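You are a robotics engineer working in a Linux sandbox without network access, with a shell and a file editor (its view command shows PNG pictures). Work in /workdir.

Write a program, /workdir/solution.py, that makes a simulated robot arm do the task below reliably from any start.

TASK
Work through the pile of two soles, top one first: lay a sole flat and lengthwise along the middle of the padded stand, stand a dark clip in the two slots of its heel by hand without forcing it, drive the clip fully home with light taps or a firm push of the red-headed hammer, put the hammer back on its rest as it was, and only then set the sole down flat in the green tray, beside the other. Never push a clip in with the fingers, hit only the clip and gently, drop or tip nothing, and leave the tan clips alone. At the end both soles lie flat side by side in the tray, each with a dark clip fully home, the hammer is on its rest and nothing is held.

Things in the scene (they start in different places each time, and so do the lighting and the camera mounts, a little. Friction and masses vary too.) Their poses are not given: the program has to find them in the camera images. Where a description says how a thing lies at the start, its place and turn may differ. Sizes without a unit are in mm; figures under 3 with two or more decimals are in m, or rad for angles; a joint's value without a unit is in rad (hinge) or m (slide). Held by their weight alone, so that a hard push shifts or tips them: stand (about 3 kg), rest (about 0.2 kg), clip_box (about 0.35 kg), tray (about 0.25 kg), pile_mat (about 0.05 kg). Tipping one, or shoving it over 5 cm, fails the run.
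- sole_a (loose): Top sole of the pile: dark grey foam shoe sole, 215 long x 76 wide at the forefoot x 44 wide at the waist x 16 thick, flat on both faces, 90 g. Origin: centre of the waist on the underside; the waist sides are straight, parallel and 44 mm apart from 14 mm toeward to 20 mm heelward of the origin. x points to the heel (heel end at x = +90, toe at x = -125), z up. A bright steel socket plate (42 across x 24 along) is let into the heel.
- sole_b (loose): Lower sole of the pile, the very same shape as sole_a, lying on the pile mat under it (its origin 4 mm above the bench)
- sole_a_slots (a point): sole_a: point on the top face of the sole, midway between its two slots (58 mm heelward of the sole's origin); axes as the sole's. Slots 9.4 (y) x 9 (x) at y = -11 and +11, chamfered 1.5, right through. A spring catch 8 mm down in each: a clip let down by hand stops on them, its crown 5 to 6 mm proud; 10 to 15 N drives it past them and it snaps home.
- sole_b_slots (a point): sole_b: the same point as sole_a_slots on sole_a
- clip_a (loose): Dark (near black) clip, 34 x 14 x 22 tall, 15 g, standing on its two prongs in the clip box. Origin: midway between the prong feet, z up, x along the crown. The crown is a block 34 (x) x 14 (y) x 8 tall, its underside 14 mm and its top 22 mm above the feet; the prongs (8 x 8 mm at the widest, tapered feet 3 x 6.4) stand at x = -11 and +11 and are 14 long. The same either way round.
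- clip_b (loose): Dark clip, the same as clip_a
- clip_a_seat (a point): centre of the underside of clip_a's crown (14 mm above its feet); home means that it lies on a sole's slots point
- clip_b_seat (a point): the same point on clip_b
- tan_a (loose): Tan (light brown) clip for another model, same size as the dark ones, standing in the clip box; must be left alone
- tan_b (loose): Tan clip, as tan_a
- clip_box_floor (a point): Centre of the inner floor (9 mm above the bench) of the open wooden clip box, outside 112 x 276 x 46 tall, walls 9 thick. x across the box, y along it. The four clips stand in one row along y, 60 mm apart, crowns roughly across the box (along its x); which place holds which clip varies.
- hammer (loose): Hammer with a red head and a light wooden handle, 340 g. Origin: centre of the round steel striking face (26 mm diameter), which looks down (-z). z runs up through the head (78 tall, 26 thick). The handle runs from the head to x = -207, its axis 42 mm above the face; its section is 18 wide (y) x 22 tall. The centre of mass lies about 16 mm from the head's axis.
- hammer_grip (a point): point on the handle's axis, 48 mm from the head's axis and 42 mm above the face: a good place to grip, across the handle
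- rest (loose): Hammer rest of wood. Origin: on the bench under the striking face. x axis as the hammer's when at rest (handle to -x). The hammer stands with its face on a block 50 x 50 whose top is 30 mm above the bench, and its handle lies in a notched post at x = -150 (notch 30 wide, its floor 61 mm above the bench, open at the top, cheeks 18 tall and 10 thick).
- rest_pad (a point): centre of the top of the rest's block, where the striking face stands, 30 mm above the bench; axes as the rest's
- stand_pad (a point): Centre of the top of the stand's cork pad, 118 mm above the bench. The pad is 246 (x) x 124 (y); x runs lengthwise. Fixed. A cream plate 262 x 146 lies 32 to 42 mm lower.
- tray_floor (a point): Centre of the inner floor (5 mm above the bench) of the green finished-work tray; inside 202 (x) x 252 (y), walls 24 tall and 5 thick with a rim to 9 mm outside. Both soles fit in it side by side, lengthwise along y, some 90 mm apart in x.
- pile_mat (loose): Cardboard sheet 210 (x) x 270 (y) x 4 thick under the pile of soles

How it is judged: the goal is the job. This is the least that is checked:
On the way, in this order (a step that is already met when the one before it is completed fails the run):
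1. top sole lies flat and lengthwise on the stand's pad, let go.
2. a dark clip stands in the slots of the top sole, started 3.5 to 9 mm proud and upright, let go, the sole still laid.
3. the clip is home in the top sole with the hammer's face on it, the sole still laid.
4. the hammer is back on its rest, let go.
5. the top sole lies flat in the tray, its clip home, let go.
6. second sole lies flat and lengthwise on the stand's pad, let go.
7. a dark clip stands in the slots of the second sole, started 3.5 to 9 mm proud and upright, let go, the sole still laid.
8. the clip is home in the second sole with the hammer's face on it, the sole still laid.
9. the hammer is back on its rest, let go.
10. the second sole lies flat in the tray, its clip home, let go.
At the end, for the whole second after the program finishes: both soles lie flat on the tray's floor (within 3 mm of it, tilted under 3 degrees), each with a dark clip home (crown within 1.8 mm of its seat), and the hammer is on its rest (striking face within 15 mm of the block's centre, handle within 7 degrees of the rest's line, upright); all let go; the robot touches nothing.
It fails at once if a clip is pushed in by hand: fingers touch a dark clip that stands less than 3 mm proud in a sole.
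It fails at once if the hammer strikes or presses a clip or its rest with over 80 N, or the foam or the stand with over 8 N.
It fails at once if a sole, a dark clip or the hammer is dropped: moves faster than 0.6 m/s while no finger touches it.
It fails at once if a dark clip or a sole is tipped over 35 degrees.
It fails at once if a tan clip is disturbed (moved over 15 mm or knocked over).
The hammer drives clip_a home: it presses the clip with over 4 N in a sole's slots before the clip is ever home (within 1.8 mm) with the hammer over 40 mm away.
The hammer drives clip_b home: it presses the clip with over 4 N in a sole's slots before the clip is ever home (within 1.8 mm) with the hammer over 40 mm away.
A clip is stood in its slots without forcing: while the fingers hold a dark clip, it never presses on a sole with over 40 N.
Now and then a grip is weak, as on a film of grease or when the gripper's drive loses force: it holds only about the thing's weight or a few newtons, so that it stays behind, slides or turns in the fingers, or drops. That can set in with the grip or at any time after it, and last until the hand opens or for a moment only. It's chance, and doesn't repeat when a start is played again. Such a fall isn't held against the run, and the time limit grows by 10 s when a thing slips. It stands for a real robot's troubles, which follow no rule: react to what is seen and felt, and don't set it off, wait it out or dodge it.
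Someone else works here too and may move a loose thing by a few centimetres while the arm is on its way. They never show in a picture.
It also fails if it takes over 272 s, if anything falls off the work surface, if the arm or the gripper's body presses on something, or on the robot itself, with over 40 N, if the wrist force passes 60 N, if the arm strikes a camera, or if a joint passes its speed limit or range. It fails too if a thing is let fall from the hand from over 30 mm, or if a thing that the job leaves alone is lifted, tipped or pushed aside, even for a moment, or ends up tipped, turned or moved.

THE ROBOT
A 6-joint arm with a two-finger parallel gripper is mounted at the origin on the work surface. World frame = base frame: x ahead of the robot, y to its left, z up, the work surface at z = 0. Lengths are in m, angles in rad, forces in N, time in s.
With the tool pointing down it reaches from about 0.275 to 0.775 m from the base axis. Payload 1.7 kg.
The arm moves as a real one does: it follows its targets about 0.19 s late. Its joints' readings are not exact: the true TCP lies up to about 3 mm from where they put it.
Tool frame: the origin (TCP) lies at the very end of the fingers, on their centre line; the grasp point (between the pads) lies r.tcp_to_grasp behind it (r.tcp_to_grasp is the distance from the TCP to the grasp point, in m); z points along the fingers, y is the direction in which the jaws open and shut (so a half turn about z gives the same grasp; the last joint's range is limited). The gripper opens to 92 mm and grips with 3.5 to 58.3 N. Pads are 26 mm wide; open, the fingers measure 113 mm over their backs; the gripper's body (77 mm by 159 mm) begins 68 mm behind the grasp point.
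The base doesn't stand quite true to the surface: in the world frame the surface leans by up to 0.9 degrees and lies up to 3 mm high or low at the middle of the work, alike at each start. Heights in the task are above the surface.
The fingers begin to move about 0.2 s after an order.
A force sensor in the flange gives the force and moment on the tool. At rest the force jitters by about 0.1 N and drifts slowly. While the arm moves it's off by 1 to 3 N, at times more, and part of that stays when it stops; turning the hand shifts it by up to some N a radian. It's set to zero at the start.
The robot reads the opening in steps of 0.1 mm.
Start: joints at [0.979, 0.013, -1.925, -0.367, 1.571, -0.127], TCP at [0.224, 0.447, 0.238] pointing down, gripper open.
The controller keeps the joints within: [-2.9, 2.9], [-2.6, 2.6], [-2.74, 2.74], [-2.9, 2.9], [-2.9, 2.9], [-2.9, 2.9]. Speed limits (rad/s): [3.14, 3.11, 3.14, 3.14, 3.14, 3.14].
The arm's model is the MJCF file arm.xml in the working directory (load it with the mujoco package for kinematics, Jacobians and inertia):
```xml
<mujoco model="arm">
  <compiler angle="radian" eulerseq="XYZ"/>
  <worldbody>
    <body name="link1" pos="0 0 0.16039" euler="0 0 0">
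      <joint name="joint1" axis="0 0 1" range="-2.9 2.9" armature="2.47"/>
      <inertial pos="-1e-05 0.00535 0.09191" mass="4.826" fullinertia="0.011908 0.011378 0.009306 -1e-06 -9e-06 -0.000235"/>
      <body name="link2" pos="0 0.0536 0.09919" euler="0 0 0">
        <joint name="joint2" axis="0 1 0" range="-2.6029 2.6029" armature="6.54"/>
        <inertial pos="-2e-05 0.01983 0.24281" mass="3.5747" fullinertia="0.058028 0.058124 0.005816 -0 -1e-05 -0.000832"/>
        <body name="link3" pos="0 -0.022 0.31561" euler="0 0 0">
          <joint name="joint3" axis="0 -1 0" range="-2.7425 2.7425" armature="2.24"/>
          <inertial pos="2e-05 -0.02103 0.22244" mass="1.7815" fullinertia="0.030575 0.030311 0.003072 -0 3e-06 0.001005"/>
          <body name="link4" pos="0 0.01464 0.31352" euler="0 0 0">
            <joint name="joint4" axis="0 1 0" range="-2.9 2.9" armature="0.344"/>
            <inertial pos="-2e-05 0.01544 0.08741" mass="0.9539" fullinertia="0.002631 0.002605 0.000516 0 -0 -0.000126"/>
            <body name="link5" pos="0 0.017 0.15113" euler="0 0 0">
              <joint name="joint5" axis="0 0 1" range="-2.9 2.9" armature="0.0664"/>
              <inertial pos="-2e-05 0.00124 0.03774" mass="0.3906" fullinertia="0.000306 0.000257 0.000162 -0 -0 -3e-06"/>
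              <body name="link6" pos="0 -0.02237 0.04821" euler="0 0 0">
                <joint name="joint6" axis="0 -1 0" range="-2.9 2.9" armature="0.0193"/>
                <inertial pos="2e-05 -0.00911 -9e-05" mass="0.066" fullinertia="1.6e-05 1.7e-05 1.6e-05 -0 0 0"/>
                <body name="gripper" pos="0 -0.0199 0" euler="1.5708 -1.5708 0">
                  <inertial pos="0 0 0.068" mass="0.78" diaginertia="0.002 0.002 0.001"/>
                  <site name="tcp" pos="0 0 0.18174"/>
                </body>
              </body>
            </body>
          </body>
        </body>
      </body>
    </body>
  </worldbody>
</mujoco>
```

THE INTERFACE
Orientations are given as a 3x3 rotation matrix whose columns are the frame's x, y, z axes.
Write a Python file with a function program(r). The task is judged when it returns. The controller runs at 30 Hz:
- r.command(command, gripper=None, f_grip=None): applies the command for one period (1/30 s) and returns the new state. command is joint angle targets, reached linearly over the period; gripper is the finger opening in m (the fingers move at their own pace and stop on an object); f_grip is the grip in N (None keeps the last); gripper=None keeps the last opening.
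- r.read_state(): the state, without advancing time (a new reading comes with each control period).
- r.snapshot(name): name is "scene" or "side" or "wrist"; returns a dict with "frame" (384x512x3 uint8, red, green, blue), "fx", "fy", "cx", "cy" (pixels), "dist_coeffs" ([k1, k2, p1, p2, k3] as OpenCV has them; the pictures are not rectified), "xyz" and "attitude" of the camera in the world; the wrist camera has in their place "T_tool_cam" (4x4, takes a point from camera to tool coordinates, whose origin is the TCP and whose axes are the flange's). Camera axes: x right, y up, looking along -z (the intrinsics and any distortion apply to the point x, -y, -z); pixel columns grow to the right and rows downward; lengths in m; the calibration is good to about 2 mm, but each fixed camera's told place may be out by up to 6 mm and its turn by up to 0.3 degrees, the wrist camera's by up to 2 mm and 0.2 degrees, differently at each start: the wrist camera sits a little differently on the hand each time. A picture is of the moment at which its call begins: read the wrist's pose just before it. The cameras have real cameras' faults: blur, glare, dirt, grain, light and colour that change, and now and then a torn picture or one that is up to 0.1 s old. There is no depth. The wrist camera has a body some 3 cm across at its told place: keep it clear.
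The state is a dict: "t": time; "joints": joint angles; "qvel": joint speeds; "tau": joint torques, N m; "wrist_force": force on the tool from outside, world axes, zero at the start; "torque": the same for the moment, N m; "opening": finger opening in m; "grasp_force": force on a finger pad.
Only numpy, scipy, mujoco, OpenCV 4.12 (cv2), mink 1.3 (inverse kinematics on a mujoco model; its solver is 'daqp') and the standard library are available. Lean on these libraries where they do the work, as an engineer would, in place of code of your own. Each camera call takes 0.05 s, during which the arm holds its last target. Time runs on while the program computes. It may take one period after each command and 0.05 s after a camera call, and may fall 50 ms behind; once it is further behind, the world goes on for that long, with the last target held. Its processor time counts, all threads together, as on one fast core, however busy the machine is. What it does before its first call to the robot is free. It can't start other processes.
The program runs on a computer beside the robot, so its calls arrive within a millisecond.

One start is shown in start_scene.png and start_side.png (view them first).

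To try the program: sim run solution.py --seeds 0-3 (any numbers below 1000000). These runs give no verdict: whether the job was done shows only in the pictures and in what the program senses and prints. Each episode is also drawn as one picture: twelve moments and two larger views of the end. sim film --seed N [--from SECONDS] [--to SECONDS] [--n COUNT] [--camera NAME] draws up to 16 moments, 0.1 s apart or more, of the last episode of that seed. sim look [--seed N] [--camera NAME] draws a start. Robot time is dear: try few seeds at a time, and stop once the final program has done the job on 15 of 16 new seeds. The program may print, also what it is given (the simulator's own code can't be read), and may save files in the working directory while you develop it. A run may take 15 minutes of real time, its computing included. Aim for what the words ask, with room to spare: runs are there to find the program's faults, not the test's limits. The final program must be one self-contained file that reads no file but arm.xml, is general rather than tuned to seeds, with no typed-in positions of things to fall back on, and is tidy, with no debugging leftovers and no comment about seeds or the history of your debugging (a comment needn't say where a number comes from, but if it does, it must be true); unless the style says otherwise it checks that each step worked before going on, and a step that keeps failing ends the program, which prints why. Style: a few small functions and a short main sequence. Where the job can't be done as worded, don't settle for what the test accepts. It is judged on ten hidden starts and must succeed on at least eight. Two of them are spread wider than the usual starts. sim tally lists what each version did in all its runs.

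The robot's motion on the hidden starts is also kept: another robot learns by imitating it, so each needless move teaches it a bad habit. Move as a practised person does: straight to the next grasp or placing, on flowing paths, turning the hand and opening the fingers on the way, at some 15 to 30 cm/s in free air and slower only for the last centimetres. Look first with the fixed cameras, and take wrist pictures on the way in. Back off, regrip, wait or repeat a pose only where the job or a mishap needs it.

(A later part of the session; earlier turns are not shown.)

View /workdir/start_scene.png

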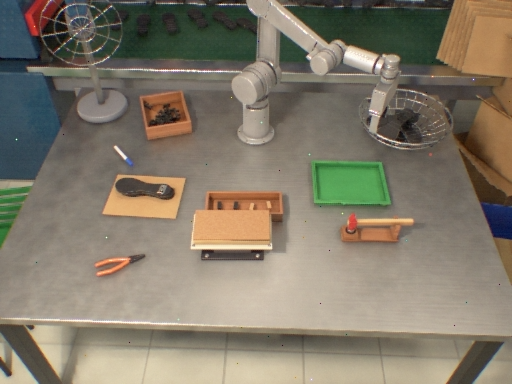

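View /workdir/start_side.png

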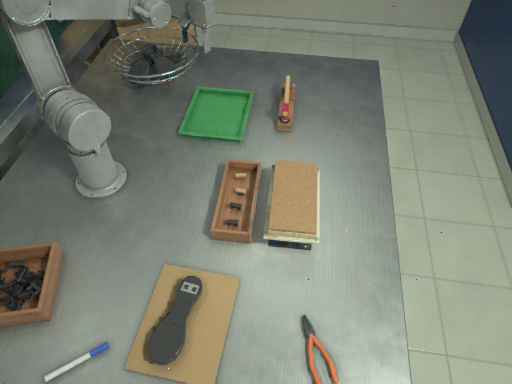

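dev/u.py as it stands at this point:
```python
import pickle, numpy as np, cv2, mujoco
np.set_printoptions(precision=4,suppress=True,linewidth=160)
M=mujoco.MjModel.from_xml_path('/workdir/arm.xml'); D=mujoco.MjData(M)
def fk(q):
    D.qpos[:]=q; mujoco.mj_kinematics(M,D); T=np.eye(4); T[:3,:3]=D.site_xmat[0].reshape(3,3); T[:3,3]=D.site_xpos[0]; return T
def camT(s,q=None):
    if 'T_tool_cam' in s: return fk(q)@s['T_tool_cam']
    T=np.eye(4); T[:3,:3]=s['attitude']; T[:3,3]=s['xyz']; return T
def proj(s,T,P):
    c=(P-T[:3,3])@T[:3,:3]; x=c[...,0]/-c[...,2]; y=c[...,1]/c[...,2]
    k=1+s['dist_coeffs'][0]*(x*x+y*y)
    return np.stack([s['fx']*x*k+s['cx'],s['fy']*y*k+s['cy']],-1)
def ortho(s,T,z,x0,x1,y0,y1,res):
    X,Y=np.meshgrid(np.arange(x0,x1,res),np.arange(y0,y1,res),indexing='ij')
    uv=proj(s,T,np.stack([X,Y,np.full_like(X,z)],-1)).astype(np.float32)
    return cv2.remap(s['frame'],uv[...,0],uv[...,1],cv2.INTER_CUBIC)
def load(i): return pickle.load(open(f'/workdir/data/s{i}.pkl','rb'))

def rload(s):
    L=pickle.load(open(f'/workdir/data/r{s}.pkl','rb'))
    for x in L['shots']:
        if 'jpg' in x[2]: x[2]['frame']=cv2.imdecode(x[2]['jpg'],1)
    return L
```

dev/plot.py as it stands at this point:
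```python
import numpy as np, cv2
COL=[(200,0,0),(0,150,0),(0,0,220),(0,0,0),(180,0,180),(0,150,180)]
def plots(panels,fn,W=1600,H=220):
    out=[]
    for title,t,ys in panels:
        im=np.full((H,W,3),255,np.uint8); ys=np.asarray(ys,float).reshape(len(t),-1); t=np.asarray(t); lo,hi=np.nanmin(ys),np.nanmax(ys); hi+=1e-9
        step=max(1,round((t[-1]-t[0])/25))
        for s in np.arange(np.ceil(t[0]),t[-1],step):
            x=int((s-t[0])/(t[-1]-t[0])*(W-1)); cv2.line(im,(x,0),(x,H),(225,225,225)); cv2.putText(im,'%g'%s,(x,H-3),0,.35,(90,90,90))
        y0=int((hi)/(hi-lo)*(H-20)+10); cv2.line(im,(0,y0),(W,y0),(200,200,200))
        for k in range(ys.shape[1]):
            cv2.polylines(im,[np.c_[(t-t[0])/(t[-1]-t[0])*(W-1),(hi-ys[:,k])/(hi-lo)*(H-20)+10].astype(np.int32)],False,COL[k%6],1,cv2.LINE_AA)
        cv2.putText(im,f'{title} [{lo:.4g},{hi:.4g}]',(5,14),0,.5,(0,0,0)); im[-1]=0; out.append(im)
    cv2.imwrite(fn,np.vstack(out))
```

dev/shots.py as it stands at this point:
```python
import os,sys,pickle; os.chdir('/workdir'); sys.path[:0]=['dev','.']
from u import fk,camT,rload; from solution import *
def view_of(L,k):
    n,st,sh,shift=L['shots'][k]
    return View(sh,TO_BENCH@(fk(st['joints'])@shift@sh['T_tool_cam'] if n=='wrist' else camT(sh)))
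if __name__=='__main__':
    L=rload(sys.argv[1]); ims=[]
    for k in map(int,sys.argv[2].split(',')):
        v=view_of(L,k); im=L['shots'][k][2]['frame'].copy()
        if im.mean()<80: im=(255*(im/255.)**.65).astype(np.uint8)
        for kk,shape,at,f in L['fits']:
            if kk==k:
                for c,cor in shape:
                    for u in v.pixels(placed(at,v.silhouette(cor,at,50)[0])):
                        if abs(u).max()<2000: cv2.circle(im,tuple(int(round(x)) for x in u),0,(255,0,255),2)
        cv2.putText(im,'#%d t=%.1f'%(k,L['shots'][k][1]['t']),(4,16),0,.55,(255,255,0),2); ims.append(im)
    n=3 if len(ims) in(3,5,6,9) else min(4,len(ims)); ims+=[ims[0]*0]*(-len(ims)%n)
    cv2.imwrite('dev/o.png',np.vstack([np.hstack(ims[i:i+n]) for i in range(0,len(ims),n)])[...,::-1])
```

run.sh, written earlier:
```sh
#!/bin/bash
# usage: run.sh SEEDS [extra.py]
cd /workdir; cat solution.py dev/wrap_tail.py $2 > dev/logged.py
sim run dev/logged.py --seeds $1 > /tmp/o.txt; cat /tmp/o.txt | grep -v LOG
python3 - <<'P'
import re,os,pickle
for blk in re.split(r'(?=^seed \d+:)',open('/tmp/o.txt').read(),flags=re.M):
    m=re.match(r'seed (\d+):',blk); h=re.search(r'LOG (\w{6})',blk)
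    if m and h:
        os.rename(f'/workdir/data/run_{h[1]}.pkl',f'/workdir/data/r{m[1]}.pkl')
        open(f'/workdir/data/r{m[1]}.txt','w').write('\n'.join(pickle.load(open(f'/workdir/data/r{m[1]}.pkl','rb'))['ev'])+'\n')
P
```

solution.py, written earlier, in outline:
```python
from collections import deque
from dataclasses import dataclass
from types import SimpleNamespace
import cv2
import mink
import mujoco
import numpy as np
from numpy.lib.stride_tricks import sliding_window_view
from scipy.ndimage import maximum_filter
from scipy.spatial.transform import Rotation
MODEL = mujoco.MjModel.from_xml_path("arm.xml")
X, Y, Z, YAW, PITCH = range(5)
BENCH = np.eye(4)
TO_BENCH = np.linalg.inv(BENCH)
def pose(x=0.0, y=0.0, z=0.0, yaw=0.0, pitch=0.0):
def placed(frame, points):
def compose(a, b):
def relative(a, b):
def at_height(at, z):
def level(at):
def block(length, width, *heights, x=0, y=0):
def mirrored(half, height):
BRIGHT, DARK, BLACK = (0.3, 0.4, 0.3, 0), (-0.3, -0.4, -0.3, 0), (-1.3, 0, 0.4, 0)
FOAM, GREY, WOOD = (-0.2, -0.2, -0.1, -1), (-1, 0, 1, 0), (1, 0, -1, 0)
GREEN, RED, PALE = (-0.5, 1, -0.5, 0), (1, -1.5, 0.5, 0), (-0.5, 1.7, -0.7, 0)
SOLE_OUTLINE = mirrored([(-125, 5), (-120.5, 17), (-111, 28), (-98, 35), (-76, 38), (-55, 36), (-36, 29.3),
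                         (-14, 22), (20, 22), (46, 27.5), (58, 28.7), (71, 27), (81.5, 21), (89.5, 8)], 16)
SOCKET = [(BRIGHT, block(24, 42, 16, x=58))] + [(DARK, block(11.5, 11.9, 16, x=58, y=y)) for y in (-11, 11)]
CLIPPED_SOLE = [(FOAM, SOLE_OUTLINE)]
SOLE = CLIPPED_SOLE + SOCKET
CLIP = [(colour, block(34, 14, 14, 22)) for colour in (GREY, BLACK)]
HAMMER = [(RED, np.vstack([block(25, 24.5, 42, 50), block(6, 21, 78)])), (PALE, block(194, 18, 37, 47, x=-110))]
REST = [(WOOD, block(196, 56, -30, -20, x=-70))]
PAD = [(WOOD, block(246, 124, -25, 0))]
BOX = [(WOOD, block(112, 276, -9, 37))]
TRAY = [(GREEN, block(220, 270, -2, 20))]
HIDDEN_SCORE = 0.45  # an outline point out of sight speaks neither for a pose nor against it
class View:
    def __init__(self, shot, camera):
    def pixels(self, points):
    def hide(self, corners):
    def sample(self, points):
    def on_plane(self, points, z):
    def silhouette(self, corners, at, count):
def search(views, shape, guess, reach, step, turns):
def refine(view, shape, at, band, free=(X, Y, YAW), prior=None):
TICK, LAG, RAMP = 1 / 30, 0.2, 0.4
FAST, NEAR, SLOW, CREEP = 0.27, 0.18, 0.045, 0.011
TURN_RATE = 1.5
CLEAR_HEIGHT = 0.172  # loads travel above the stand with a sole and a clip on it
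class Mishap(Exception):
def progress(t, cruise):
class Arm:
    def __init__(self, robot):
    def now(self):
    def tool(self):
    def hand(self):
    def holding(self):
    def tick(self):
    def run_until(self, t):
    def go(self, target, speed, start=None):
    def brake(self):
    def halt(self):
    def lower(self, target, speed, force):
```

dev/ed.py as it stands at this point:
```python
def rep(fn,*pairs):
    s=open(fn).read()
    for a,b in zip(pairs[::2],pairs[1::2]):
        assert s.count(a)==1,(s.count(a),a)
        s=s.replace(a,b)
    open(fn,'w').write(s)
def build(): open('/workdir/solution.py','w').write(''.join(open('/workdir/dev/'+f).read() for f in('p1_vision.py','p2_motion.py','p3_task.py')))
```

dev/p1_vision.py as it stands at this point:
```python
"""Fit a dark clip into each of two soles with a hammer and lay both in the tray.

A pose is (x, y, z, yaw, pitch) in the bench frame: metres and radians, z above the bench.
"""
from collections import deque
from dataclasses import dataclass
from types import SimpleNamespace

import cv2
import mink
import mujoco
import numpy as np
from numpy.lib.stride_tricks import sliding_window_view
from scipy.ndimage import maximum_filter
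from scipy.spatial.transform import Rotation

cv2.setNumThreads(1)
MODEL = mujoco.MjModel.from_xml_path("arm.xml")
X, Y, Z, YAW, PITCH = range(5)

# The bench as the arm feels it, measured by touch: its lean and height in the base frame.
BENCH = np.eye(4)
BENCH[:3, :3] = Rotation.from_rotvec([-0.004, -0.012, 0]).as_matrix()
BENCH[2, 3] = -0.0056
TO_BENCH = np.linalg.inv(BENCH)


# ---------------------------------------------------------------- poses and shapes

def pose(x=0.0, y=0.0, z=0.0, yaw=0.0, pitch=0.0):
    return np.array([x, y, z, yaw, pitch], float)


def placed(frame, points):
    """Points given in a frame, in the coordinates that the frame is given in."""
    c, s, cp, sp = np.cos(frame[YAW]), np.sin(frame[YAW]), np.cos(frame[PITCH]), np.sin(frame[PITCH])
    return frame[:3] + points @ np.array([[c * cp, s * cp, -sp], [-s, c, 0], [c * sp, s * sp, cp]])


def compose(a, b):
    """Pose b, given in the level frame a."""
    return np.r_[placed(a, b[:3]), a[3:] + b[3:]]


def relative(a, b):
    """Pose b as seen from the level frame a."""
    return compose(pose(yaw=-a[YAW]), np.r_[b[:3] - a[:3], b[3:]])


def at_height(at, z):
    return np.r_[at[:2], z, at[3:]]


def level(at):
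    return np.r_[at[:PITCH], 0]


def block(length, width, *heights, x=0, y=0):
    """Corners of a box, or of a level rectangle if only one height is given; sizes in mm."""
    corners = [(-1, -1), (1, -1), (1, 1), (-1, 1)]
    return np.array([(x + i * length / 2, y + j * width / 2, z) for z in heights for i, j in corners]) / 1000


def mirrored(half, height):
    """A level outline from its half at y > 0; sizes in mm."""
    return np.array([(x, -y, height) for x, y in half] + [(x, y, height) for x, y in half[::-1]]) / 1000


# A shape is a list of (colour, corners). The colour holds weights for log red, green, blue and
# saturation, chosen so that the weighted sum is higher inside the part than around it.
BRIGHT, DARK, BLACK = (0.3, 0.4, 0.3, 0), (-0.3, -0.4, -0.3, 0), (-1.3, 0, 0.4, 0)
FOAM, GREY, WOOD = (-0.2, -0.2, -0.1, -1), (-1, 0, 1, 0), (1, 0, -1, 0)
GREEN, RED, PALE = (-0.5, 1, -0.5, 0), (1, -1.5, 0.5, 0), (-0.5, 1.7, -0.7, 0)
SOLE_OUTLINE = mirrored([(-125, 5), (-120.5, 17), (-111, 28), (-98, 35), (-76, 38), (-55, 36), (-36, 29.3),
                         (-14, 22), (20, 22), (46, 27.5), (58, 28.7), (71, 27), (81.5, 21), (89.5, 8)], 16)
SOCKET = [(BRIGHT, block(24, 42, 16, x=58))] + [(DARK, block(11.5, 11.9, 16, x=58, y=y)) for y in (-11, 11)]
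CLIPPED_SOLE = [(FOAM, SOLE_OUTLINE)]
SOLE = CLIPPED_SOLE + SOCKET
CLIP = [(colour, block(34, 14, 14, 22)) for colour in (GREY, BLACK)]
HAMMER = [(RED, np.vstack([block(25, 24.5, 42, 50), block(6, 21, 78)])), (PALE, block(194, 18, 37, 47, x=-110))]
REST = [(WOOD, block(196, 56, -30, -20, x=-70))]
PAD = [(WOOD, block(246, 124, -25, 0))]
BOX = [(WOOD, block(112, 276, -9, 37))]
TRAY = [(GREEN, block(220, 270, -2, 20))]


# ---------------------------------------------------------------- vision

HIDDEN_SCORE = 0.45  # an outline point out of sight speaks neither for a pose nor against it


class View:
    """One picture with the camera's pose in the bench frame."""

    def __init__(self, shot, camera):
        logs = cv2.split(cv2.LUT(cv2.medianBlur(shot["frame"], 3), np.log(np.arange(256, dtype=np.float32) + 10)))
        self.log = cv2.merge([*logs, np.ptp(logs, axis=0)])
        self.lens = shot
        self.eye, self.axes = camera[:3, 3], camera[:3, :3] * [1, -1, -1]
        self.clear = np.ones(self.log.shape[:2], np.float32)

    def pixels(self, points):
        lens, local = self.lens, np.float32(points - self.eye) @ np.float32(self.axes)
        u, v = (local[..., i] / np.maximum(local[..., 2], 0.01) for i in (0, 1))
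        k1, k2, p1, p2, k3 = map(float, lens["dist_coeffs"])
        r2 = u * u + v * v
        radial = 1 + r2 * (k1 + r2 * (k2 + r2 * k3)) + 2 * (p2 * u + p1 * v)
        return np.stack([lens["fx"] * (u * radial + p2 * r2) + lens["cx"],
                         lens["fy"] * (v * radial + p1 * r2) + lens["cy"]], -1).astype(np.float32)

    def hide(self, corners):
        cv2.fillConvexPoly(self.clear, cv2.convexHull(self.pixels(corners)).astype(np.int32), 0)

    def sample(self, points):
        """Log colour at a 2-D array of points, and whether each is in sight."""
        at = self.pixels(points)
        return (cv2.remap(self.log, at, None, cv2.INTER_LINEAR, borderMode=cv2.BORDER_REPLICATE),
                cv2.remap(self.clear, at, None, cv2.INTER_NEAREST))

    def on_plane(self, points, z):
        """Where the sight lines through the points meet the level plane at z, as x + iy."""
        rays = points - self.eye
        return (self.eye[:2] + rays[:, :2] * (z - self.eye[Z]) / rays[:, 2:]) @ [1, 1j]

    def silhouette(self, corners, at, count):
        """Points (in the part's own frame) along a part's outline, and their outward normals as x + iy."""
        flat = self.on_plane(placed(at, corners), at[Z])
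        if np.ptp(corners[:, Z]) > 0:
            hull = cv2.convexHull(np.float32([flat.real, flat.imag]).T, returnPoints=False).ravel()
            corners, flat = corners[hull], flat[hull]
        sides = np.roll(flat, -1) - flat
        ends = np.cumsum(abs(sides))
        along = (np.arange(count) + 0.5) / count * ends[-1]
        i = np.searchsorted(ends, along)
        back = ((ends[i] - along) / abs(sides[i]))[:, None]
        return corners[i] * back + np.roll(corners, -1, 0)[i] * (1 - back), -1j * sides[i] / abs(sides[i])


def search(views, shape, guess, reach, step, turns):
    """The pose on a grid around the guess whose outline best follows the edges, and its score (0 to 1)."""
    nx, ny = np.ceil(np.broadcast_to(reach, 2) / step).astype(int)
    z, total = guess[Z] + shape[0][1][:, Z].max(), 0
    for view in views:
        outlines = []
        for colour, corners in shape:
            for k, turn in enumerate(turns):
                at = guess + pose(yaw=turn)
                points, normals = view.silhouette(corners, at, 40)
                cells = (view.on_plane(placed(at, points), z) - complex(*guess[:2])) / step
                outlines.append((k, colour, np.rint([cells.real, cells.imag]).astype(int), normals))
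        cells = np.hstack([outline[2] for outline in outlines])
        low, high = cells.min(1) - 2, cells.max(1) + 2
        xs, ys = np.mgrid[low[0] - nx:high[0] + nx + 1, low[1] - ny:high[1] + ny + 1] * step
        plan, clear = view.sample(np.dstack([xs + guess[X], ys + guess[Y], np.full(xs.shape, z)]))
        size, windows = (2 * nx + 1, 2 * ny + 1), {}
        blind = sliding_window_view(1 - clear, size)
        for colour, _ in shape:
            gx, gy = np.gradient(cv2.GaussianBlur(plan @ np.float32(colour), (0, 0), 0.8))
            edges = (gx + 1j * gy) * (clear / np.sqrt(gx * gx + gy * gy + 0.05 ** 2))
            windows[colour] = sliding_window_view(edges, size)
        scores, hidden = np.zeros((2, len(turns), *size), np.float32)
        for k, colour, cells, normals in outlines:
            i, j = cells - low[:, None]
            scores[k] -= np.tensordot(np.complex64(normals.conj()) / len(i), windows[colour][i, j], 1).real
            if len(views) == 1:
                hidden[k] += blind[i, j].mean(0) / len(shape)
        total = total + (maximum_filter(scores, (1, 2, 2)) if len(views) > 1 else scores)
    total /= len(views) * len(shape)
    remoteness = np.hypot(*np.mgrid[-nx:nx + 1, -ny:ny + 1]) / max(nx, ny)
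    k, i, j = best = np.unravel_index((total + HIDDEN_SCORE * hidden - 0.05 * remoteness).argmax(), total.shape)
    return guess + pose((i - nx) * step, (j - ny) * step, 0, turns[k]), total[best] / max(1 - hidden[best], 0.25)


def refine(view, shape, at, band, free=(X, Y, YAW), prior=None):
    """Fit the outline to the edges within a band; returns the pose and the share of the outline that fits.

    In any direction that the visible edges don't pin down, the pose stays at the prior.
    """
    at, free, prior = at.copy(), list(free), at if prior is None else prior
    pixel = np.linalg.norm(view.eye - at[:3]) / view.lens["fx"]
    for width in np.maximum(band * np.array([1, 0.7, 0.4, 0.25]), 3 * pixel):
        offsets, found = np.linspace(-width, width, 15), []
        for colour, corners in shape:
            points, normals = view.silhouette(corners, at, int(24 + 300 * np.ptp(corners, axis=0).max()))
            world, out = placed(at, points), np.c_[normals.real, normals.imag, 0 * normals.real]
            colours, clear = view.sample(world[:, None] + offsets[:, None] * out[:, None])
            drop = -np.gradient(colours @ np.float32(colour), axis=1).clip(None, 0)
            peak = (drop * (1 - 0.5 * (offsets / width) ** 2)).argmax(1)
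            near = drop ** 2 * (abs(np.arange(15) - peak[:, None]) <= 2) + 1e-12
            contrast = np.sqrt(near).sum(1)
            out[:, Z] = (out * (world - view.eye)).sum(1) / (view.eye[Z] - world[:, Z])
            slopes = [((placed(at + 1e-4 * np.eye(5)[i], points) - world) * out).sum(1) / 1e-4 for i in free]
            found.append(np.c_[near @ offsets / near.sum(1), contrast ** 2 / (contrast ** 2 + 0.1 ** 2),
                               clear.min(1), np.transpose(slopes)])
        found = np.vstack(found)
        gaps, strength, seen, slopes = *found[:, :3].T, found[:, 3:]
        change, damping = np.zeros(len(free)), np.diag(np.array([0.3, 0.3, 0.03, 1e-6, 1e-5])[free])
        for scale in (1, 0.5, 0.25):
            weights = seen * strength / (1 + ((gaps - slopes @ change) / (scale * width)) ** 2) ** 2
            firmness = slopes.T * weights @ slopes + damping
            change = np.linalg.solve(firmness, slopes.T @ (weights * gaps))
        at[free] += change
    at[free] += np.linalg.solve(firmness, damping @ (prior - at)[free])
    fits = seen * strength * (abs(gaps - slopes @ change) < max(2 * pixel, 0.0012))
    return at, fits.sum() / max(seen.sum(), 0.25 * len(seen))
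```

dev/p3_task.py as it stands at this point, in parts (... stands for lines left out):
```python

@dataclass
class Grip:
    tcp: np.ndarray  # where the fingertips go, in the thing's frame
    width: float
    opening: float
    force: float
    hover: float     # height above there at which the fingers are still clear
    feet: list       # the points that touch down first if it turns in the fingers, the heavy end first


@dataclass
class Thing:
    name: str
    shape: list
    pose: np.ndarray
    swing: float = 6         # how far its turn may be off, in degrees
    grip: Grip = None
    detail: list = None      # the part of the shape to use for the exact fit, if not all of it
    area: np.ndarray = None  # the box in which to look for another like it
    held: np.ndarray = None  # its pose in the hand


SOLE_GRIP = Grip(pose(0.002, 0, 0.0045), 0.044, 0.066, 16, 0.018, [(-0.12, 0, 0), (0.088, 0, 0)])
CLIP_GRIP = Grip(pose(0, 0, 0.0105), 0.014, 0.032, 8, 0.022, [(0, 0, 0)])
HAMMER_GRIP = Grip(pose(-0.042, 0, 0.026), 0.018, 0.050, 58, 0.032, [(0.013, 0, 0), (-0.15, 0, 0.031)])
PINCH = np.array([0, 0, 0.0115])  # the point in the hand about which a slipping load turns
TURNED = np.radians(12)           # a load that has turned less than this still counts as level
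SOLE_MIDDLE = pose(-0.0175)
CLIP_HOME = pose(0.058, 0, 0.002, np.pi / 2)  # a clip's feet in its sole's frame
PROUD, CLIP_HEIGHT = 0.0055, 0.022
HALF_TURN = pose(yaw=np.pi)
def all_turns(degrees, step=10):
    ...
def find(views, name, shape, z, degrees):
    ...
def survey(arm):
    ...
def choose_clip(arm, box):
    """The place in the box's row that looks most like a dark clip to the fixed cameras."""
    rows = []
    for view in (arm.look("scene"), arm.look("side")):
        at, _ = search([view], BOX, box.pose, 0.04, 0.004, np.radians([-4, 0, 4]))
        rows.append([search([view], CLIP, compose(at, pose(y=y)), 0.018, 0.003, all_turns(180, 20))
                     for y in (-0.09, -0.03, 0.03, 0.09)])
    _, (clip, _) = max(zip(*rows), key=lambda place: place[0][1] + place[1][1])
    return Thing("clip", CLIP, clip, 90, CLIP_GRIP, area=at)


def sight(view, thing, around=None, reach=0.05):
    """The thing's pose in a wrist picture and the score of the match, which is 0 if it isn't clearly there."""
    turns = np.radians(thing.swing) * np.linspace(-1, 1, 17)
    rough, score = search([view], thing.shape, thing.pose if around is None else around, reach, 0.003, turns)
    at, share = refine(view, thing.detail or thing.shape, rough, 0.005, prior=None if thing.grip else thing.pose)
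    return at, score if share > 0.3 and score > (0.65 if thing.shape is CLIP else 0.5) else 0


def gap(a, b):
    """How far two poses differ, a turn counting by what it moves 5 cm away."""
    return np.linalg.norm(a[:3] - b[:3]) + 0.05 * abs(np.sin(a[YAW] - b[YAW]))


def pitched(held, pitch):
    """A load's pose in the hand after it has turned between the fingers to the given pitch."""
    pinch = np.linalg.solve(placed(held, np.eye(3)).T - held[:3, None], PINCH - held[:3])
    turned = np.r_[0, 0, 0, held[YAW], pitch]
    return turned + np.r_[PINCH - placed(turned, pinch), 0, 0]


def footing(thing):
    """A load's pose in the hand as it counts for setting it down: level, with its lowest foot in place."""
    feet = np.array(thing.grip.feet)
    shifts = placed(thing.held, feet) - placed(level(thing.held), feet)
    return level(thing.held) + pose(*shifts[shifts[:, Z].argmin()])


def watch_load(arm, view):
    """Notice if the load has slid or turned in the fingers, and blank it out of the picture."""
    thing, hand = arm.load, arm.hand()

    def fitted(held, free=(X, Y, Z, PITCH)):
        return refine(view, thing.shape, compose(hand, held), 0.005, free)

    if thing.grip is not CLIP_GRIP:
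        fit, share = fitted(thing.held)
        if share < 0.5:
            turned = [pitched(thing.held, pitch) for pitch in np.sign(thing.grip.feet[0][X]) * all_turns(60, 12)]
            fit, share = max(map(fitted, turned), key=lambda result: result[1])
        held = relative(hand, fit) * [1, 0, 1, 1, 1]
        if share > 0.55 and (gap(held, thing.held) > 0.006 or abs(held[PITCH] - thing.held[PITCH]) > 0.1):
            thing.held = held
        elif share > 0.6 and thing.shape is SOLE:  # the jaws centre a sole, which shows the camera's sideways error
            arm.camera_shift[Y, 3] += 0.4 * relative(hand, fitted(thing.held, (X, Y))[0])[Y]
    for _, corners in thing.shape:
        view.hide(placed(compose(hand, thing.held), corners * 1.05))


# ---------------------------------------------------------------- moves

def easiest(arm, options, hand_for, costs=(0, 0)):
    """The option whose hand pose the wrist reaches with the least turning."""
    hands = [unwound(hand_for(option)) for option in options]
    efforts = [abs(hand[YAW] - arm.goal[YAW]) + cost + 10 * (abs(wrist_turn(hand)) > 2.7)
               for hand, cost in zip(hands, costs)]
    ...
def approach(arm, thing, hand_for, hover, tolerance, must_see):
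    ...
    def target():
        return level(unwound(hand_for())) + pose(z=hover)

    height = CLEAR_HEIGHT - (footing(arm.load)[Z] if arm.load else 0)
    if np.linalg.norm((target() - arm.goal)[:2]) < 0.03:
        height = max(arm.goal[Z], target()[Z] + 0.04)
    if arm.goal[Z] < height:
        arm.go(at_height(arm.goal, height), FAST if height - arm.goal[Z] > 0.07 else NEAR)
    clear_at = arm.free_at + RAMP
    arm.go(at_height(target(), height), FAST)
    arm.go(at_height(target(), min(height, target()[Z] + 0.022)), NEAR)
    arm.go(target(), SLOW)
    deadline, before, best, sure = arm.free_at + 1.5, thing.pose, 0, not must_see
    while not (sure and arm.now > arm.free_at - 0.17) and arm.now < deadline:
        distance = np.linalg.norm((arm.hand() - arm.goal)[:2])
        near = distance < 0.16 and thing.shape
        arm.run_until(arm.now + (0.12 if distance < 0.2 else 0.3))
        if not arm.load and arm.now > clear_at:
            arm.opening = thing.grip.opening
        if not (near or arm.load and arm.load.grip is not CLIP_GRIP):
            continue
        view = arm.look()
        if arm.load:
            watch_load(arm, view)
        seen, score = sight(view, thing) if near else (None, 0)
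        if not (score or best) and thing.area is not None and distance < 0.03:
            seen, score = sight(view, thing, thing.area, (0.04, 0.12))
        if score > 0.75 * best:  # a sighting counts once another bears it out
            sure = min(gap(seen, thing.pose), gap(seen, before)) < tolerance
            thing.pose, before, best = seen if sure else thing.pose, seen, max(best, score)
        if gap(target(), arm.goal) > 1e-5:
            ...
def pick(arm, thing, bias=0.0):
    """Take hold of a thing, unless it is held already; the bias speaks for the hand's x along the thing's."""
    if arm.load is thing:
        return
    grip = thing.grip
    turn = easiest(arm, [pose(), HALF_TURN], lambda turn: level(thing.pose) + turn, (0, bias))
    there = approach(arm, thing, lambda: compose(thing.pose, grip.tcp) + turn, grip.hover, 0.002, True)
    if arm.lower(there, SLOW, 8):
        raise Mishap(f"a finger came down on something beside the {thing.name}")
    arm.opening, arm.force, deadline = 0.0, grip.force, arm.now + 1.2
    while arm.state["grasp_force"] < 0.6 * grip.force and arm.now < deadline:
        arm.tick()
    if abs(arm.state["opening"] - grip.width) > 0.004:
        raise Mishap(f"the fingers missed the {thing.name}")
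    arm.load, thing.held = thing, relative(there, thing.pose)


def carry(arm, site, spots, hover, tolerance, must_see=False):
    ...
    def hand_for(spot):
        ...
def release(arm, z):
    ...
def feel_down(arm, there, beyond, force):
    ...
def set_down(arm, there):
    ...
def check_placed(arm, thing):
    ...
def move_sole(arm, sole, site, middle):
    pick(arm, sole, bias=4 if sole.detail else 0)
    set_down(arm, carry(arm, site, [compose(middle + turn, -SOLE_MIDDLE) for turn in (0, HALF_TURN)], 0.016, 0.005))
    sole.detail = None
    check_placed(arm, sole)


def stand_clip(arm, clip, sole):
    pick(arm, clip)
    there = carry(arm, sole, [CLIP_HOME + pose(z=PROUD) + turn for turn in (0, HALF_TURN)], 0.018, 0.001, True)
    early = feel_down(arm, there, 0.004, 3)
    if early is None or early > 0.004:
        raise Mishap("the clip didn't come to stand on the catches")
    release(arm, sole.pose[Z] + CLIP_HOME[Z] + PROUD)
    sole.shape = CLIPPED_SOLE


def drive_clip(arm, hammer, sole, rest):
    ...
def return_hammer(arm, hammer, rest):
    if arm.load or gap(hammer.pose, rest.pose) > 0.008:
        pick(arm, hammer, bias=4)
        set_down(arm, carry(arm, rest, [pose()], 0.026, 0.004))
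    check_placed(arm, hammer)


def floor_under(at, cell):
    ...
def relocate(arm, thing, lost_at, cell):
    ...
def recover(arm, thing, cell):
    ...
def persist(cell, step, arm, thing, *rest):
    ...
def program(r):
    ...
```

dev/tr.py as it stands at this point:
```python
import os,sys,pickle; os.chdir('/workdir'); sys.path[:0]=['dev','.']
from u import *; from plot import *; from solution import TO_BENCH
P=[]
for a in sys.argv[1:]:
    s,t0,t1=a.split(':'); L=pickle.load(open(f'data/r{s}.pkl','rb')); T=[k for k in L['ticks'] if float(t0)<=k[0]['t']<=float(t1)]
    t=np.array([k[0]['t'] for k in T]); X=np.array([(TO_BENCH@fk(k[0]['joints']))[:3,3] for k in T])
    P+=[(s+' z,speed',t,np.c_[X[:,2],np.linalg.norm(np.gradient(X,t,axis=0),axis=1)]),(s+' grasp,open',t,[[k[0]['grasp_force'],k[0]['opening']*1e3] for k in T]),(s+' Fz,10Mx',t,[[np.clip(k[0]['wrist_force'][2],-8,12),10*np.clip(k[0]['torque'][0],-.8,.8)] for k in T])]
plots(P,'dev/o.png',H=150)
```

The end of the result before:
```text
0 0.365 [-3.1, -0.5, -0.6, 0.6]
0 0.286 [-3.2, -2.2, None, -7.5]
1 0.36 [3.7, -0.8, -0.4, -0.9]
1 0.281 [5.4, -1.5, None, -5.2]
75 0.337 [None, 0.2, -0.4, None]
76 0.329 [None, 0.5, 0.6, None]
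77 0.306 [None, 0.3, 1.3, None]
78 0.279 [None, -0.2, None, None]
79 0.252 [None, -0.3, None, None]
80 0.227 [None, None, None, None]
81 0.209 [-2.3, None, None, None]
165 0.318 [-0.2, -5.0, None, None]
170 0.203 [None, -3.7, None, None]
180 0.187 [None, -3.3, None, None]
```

```bash
cd /workdir/dev && python3 - <<'E'
from ed import *
rep('p1_vision.py',"block(220, 270, -2, 20)","block(220, 270, -2, 24)","max(1 - hidden[best], 0.25)","max(1 - hidden[best], 0.33)")
s=open('p3_task.py').read()
a=s.index("def pitched("); b=s.index("def footing(")
s=s[:a]+'''def pitched(held, pitch):
    """A load's pose in the hand after it has turned between the fingers to the given pitch."""
    axes = placed(held, np.eye(3)) - held[:3]
    turned = pose(yaw=held[YAW], pitch=pitch)
    return turned + pose(*PINCH - placed(turned, axes @ (PINCH - held[:3])))


'''+s[b:]
a=s.index("def watch_load("); b=s.index("# ---------------------------------------------------------------- moves")
s=s[:a]+'''def watch_load(arm, view):
    """Notice if the load has turned in the fingers, and blank it out of the picture."""
    thing, hand = arm.load, arm.hand()
    flat, (colour, corners) = pitched(thing.held, 0), thing.shape[0]
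    about_pinch = [(colour, corners - relative(flat, pose(*PINCH))[:3])]

    def fitted(pitch, free=(PITCH,)):
        return refine(view, about_pinch, compose(hand, pose(*PINCH, flat[YAW], pitch)), 0.005, free)

    fit, share = fitted(thing.held[PITCH])
    if share < 0.3:
        fit, share = max(map(fitted, np.sign(thing.grip.feet[0][X]) * all_turns(61, 8)), key=lambda each: each[1])
    if share > 0.4 and abs(fit[PITCH] - thing.held[PITCH]) > (TURNED / 3 if thing.held[PITCH] else TURNED):
        thing.held = pitched(thing.held, fit[PITCH])
    if thing.grip is SOLE_GRIP and not thing.held[PITCH]:
        fit, share = fitted(0, (X, Y))  # the jaws centre a sole, which shows the camera's sideways error
        arm.camera_shift[Y, 3] += 0.3 * relative(hand, fit)[Y] * (share > 0.5)


'''.replace("Notice if the load has turned in the fingers, and blank it out of the picture.","Notice if the load has turned in the fingers.")+s[b:]
open('p3_task.py','w').write(s)
rep('p3_task.py',
'''        near = distance < 0.16 and thing.shape
''','''        near, watch = distance < 0.16 and thing.shape, arm.load and arm.load.grip is not CLIP_GRIP
''',
"        if not (near or arm.load and arm.load.grip is not CLIP_GRIP):","        if not (near or watch):",
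'''        if arm.load:
            watch_load(arm, view)
        seen, score = sight(view, thing) if near else (None, 0)
        if not (score or best) and thing.area is not None and distance < 0.03:
            seen, score = sight(view, thing, thing.area, (0.04, 0.12))
''','''        if watch:
            watch_load(arm, view)
        for _, corners in arm.load.shape if arm.load else []:
            view.hide(placed(compose(arm.hand(), arm.load.held), corners * 1.05))
        seen, score = sight(view, thing, thing.pose, thing.reach) if near else (None, 0)
        if not score and thing.area is not None and distance < 0.03:
            seen, score = sight(view, thing, thing.area, (0.06, 0.14))
''',
'''            sure = min(gap(seen, thing.pose), gap(seen, before)) < tolerance
            thing.pose, before, best = seen if sure else thing.pose, seen, max(best, score)
''','''            match = min(before, thing.pose, key=lambda other: gap(seen, other))
            sure, before, best = gap(seen, match) < tolerance, seen, max(best, score)
            if sure:
                thing.pose = (seen + match) / 2
''',
"def sight(view, thing, around=None, reach=0.05):","def sight(view, thing, around, reach):",
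"thing.pose if around is None else around","around",
"    area: np.ndarray = None  # the box in which to look for another like it","    reach: float = 0.05      # how far its place may be off\n    area: np.ndarray = None  # the box in which to look for it, or another like it, if it's further off",
"CLIP_GRIP, area=at)","CLIP_GRIP, reach=0.021, area=at)",
"    hover: float     # height","    leeway: float    # how closely two sightings must agree before the fingers go in\n    hover: float     # height",
"0.044, 0.066, 16, 0.018,","0.044, 0.066, 16, 0.003, 0.018,","0.014, 0.032, 8, 0.022,","0.014, 0.027, 8, 0.002, 0.022,","0.018, 0.050, 58, 0.032,","0.018, 0.050, 58, 0.004, 0.032,",
"grip.hover, 0.002, True)","grip.hover, grip.leeway, True)",
"PROUD) + turn for turn in (0, HALF_TURN)], 0.018, 0.001, True)","PROUD) + turn for turn in (0, HALF_TURN)], 0.018, 0.0012, True)",
"0.016, 0.005))","0.016, 0.006))",
"    check_placed(arm, hammer)\n",'''    check_placed(arm, hammer)
    if gap(hammer.pose, rest.pose) > 0.01:
        raise Mishap("the hammer lies askew on its rest")
''',"gap(hammer.pose, rest.pose) > 0.008","gap(hammer.pose, rest.pose) > 0.01")
build()
E
cat > mot.py <<'E'
import os,sys,pickle; os.chdir('/workdir'); sys.path[:0]=['dev','.']
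from u import *; from plot import *; from solution import TO_BENCH
s=sys.argv[1]; L=pickle.load(open(f'data/r{s}.pkl','rb')); P=[]
for a in sys.argv[2:]:
    t0,t1=map(float,a.split(':')); T=[k for k in L['ticks'] if t0<=k[0]['t']<=t1]
    t=np.array([k[0]['t'] for k in T]); X=np.array([(TO_BENCH@fk(k[0]['joints']))[:3,3] for k in T])
    P+=[('z(blue) speed(green) opening(red)',t,np.c_[X[:,2],np.linalg.norm(np.gradient(X,t,axis=0),axis=1),[k[0]['opening'] for k in T]]),('qvel',t,[k[0]['qvel'] for k in T])]
plots(P,'dev/o.png',H=230)
E
cd ..; dev/run.sh 6-7; python3 dev/brief.py 6 7; python3 dev/mot.py 6 0:21 21:42
```

View /workdir/dev/o.png

```text
seed 6: ran (83.36 s, 0.29 s of it while the program computed)
  peaks (forces smoothed over 0.04 s; joint_speed as a share of its limit): {'wrist_N': 20.03, 'joint_speed': 0.61}
  printed:
    the top sole slipped out of the fingers; trying again
seed 7: ran (60.09 s, 0.23 s of it while the program computed)
  peaks (forces smoothed over 0.04 s; joint_speed as a share of its limit): {'wrist_N': 10.36, 'joint_speed': 0.68}
  printed:
    the hammer didn't press the clip home; trying again
    the hammer didn't press the clip home; trying again
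    the hammer didn't press the clip home; trying again
    Stopped: the hammer didn't press the clip home
seed 6 drawn, picture: /workdir/pics/film_33_6.png
seed 7 drawn, picture: /workdir/pics/film_33_7.png
2 run
== seed 6
0.28 pick top sole #4-11 ++++++++ s0.80 f0.94 dev 2 1 0 0 1 0 1
5.53 carry pad #19-22 ++++ s0.94 f0.80 dev 1 1 1 | held -2.0,-4.5,p0.0 fmin 0.54 sh -1.7 || z 122.2/114.5 T F5.4 || chk #23 f0.81 moved 0.4
10.04 pick clip #24-31 ++++++++ s0.90 f0.78 dev 2 1 0 0 2 0 0
13.46 carry top sole #32-36 +++++ s0.76 f0.73 dev 0 0 1 0 || z 135.6/132.0 T F3.6
18.07 pick hammer #37-42 ++++++ s0.84 f0.60 dev 4 3 1 1 0
21.74 carry top sole #51-52 ++ s0.84 f0.77 dev 1 | held 42.0,-26.0,p0.0 fmin 0.50 sh -1.7 || z 167.6/156.0 T F22.0
25.98 pick hammer
25.98 carry rest #56-62 +++++++ s0.95 f0.88 dev 2 2 2 1 0 0 | held 42.0,-26.0,p0.0 fmin 0.55 sh -1.7 || z 56.3/48.0 T F7.5 || chk #63 f0.44 moved 2.4
29.81 pick top sole #64-67 ++++ s0.83 f0.66 dev 2 2 1
33.16 carry tray
33.29 WEAK top sole gf 12.5 | held 2.0,-4.5,p0.0 fmin 0.57 sh -1.6
33.64 MISHAP the top sole slipped out of the fingers
33.64 recover top sole
34.01 relocate top sole #69-69 ++.. s0.78 f0.63 dev 0
34.71 pick top sole #70-74 +++++ s0.85 f0.66 dev 2 1 2 2
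36.81 carry tray #81-88 ++++++++ s0.58 f0.36 dev 7 7 6 3 3 3 2 | held 2.0,-4.5,p0.0 fmin 0.66 sh -1.1 || z 10.5/1.5 T F6.6 || chk #89 f0.86 moved 0.8
41.77 pick second sole #92-100 +++++++++ s0.80 f0.77 dev 1 2 0 1 0 1 1 1
47.61 carry pad #108-111 ++++ s0.95 f0.65 dev 2 2 0 | held 2.0,-4.5,p0.0 fmin 0.46 sh -1.5 || z 122.9/114.5 T F9.2 || chk #112 f0.67 moved 0.9
52.19 pick clip #113-123 +.+++++++++ s0.82 f0.64 dev 1 0 1 1 1 1 1 0 0
56.19 carry second sole #124-130 +++++++ s0.73 f0.70 dev 0 0 1 1 2 0 || z 135.5/132.0 T F3.6
60.77 pick hammer #131-136 ++++++ s0.86 f0.56 dev 4 5 2 1 0
64.44 carry second sole #145-146 ++ s0.85 f0.71 dev 3 | held 42.0,-26.0,p0.0 fmin 0.50 sh -1.5 || z 167.6/156.0 T F21.1
68.64 pick hammer
68.64 carry rest #152-158 +++++++ s0.92 f0.86 dev 11 1 1 1 0 0 | held 42.0,-26.0,p0.0 fmin 0.51 sh -1.5 || z 56.3/48.0 T F5.4 || chk #159 f0.43 moved 2.0
72.44 pick second sole #160-163 ++++ s0.82 f0.66 dev 2 1 2
75.79 carry tray #171-178 ++++++++ s0.51 f0.61 dev 0 1 6 6 0 3 0 | held 2.0,-4.5,p0.0 fmin 0.52 sh -1.2 || z 10.6/1.5 T F6.7 || chk #179 f0.78 moved 1.1
== seed 7
0.28 pick top sole #4-14 +++++++++++ s0.68 f0.94 dev 2 3 1 1 2 2 0 0 1 1
3.27 carry pad #23-27 +++++ s0.94 f0.69 dev 3 1 0 1 | held -2.0,-4.5,p0.0 fmin 0.41 sh 0.9 || z 122.0/114.5 T F5.4 || chk #28 f0.80 moved 0.6
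8.29 pick clip #29-38 +.++++++++ s0.83 f0.81 dev 3 4 1 0 1 1 1 1
12.28 carry top sole #39-43 +++++ s0.68 f0.52 dev 6 2 6 0 || z 135.7/132.0 T F4.1
16.66 pick hammer #44-51 .+++++++ s0.82 f0.63 dev 4 3 2 1 0 0
20.39 carry top sole #58-63 .+.+++ s0.66 f0.37 dev 59 1 2 | held 42.0,-26.0,p0.0 fmin 0.56 sh 0.9 || z 159.7/156.0 F F13.9
25.52 MISHAP the hammer didn't press the clip home
25.52 recover hammer
25.52 carry rest #64-74 +++++++++++ s0.94 f0.83 dev 1 1 1 0 1 1 1 1 0 0 | held 42.0,-26.0,p0.0 fmin 0.61 sh 0.9 || z 56.4/48.0 T F5.1
29.18 pick hammer #75-80 ++++++ s0.75 f0.59 dev 1 1 2 0 0
31.74 carry top sole #81-89 ......... | held 42.0,-26.0,p0.0 fmin 0.66 sh 0.9 || z 159.7/156.0 F F12.8
36.36 MISHAP the hammer didn't press the clip home
36.36 recover hammer
36.36 carry rest #90-100 +++++++++++ s0.95 f0.87 dev 1 1 1 0 0 2 2 1 0 0 | held 42.0,-26.0,p0.0 fmin 0.68 sh 0.9 || z 56.3/48.0 T F6.3
40.01 pick hammer #101-106 ++++++ s0.76 f0.58 dev 1 1 2 0 0
42.58 carry top sole #107-115 ......... | held 42.0,-26.0,p0.0 fmin 0.69 sh 0.9 || z 159.7/156.0 F F12.4
47.19 MISHAP the hammer didn't press the clip home
47.19 recover hammer
47.19 carry rest #116-126 +++++++++++ s0.95 f0.82 dev 1 1 1 1 0 2 1 1 0 0 | held 42.0,-26.0,p0.0 fmin 0.69 sh 0.9 || z 56.3/48.0 T F7.0
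50.84 pick hammer #127-132 ++++++ s0.76 f0.60 dev 1 0 2 0 0
53.41 carry top sole #133-141 ......... | held 42.0,-26.0,p0.0 fmin 0.65 sh 0.9 || z 159.7/156.0 F F12.3
58.06 MISHAP the hammer didn't press the clip home
```

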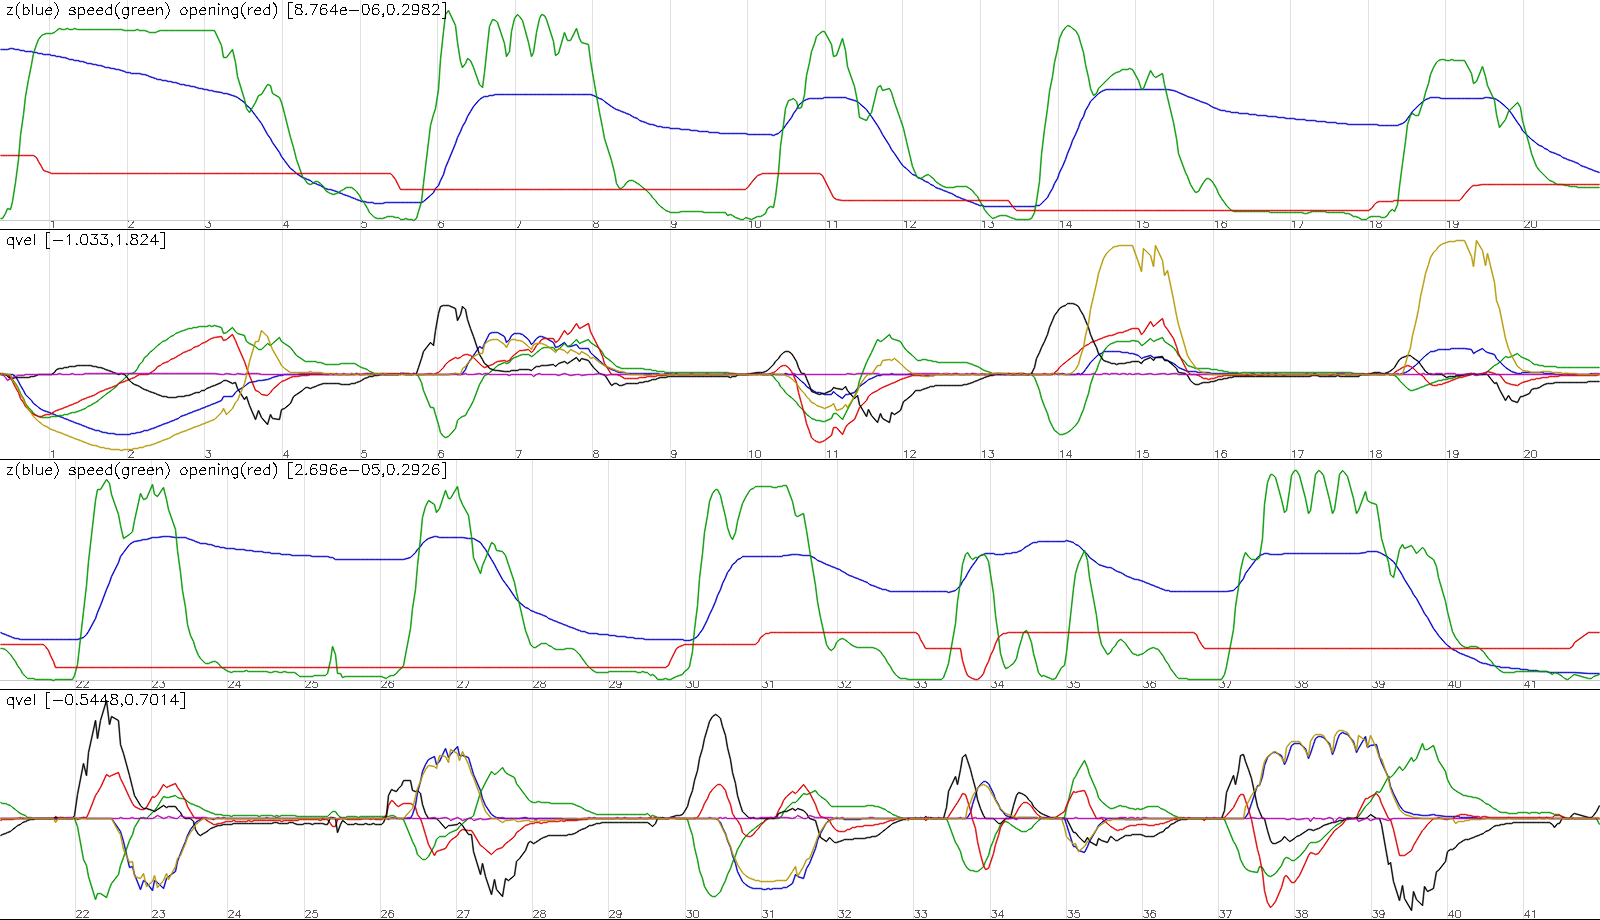

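```bash
cd /workdir && grep -E "#(39|4[0-3]|5[89]|6[0-3]) sight" data/r7.txt | cut -c9-110; python3 dev/shots.py 7 39,40,41,42,43,59,60,61,63
```

View /workdir/dev/o.png

```text
  #39 sight top sole (686.6 -63.5 118.0 y84.3 p0.0) s0.71 f0.62 ok  hand (591.2 10.4 185.4 y-6.1 p0.0)
  #40 sight top sole (690.5 -64.3 118.0 y87.4 p0.0) s0.71 f0.58 ok  hand (628.8 5.6 185.3 y-5.3 p0.0)
  #41 sight top sole (686.0 -64.4 118.0 y85.4 p0.0) s0.69 f0.53 ok  hand (664.8 1.0 185.1 y-4.5 p0.0)
  #42 sight top sole (691.5 -65.1 118.0 y89.5 p0.0) s0.73 f0.53 ok  hand (686.6 -1.9 180.2 y-4.1 p0.0)
  #43 sight top sole (691.8 -65.4 118.0 y90.0 p0.0) s0.68 f0.52 ok  hand (690.5 -3.3 171.5 y-3.9 p0.0)
  #58 sight top sole (703.6 -38.4 118.0 y71.8 p0.0) s0.30 f0.16 NO  hand (655.1 158.7 193.4 y-95.2 p0.
  #59 sight top sole (706.2 -46.2 118.0 y77.9 p0.0) s0.51 f0.30 ok  hand (667.2 121.8 199.2 y-95.4 p0.
  #60 sight top sole (682.6 -69.6 118.0 y90.7 p0.0) s0.48 f0.38 NO  hand (679.6 83.9 199.4 y-95.5 p0.0
  #61 sight top sole (647.2 -46.4 118.0 y82.5 p0.0) s0.66 f0.33 ok  hand (689.9 53.0 198.8 y-95.6 p0.0
  #62 sight top sole (647.7 -46.0 118.0 y80.3 p0.0) s0.63 f0.31 ok  hand (694.5 38.6 195.7 y-95.6 p0.0
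  #63 sight top sole (647.1 -47.4 118.0 y80.9 p0.0) s0.66 f0.37 ok  hand (695.9 36.0 191.7 y-95.6 p0.0
```

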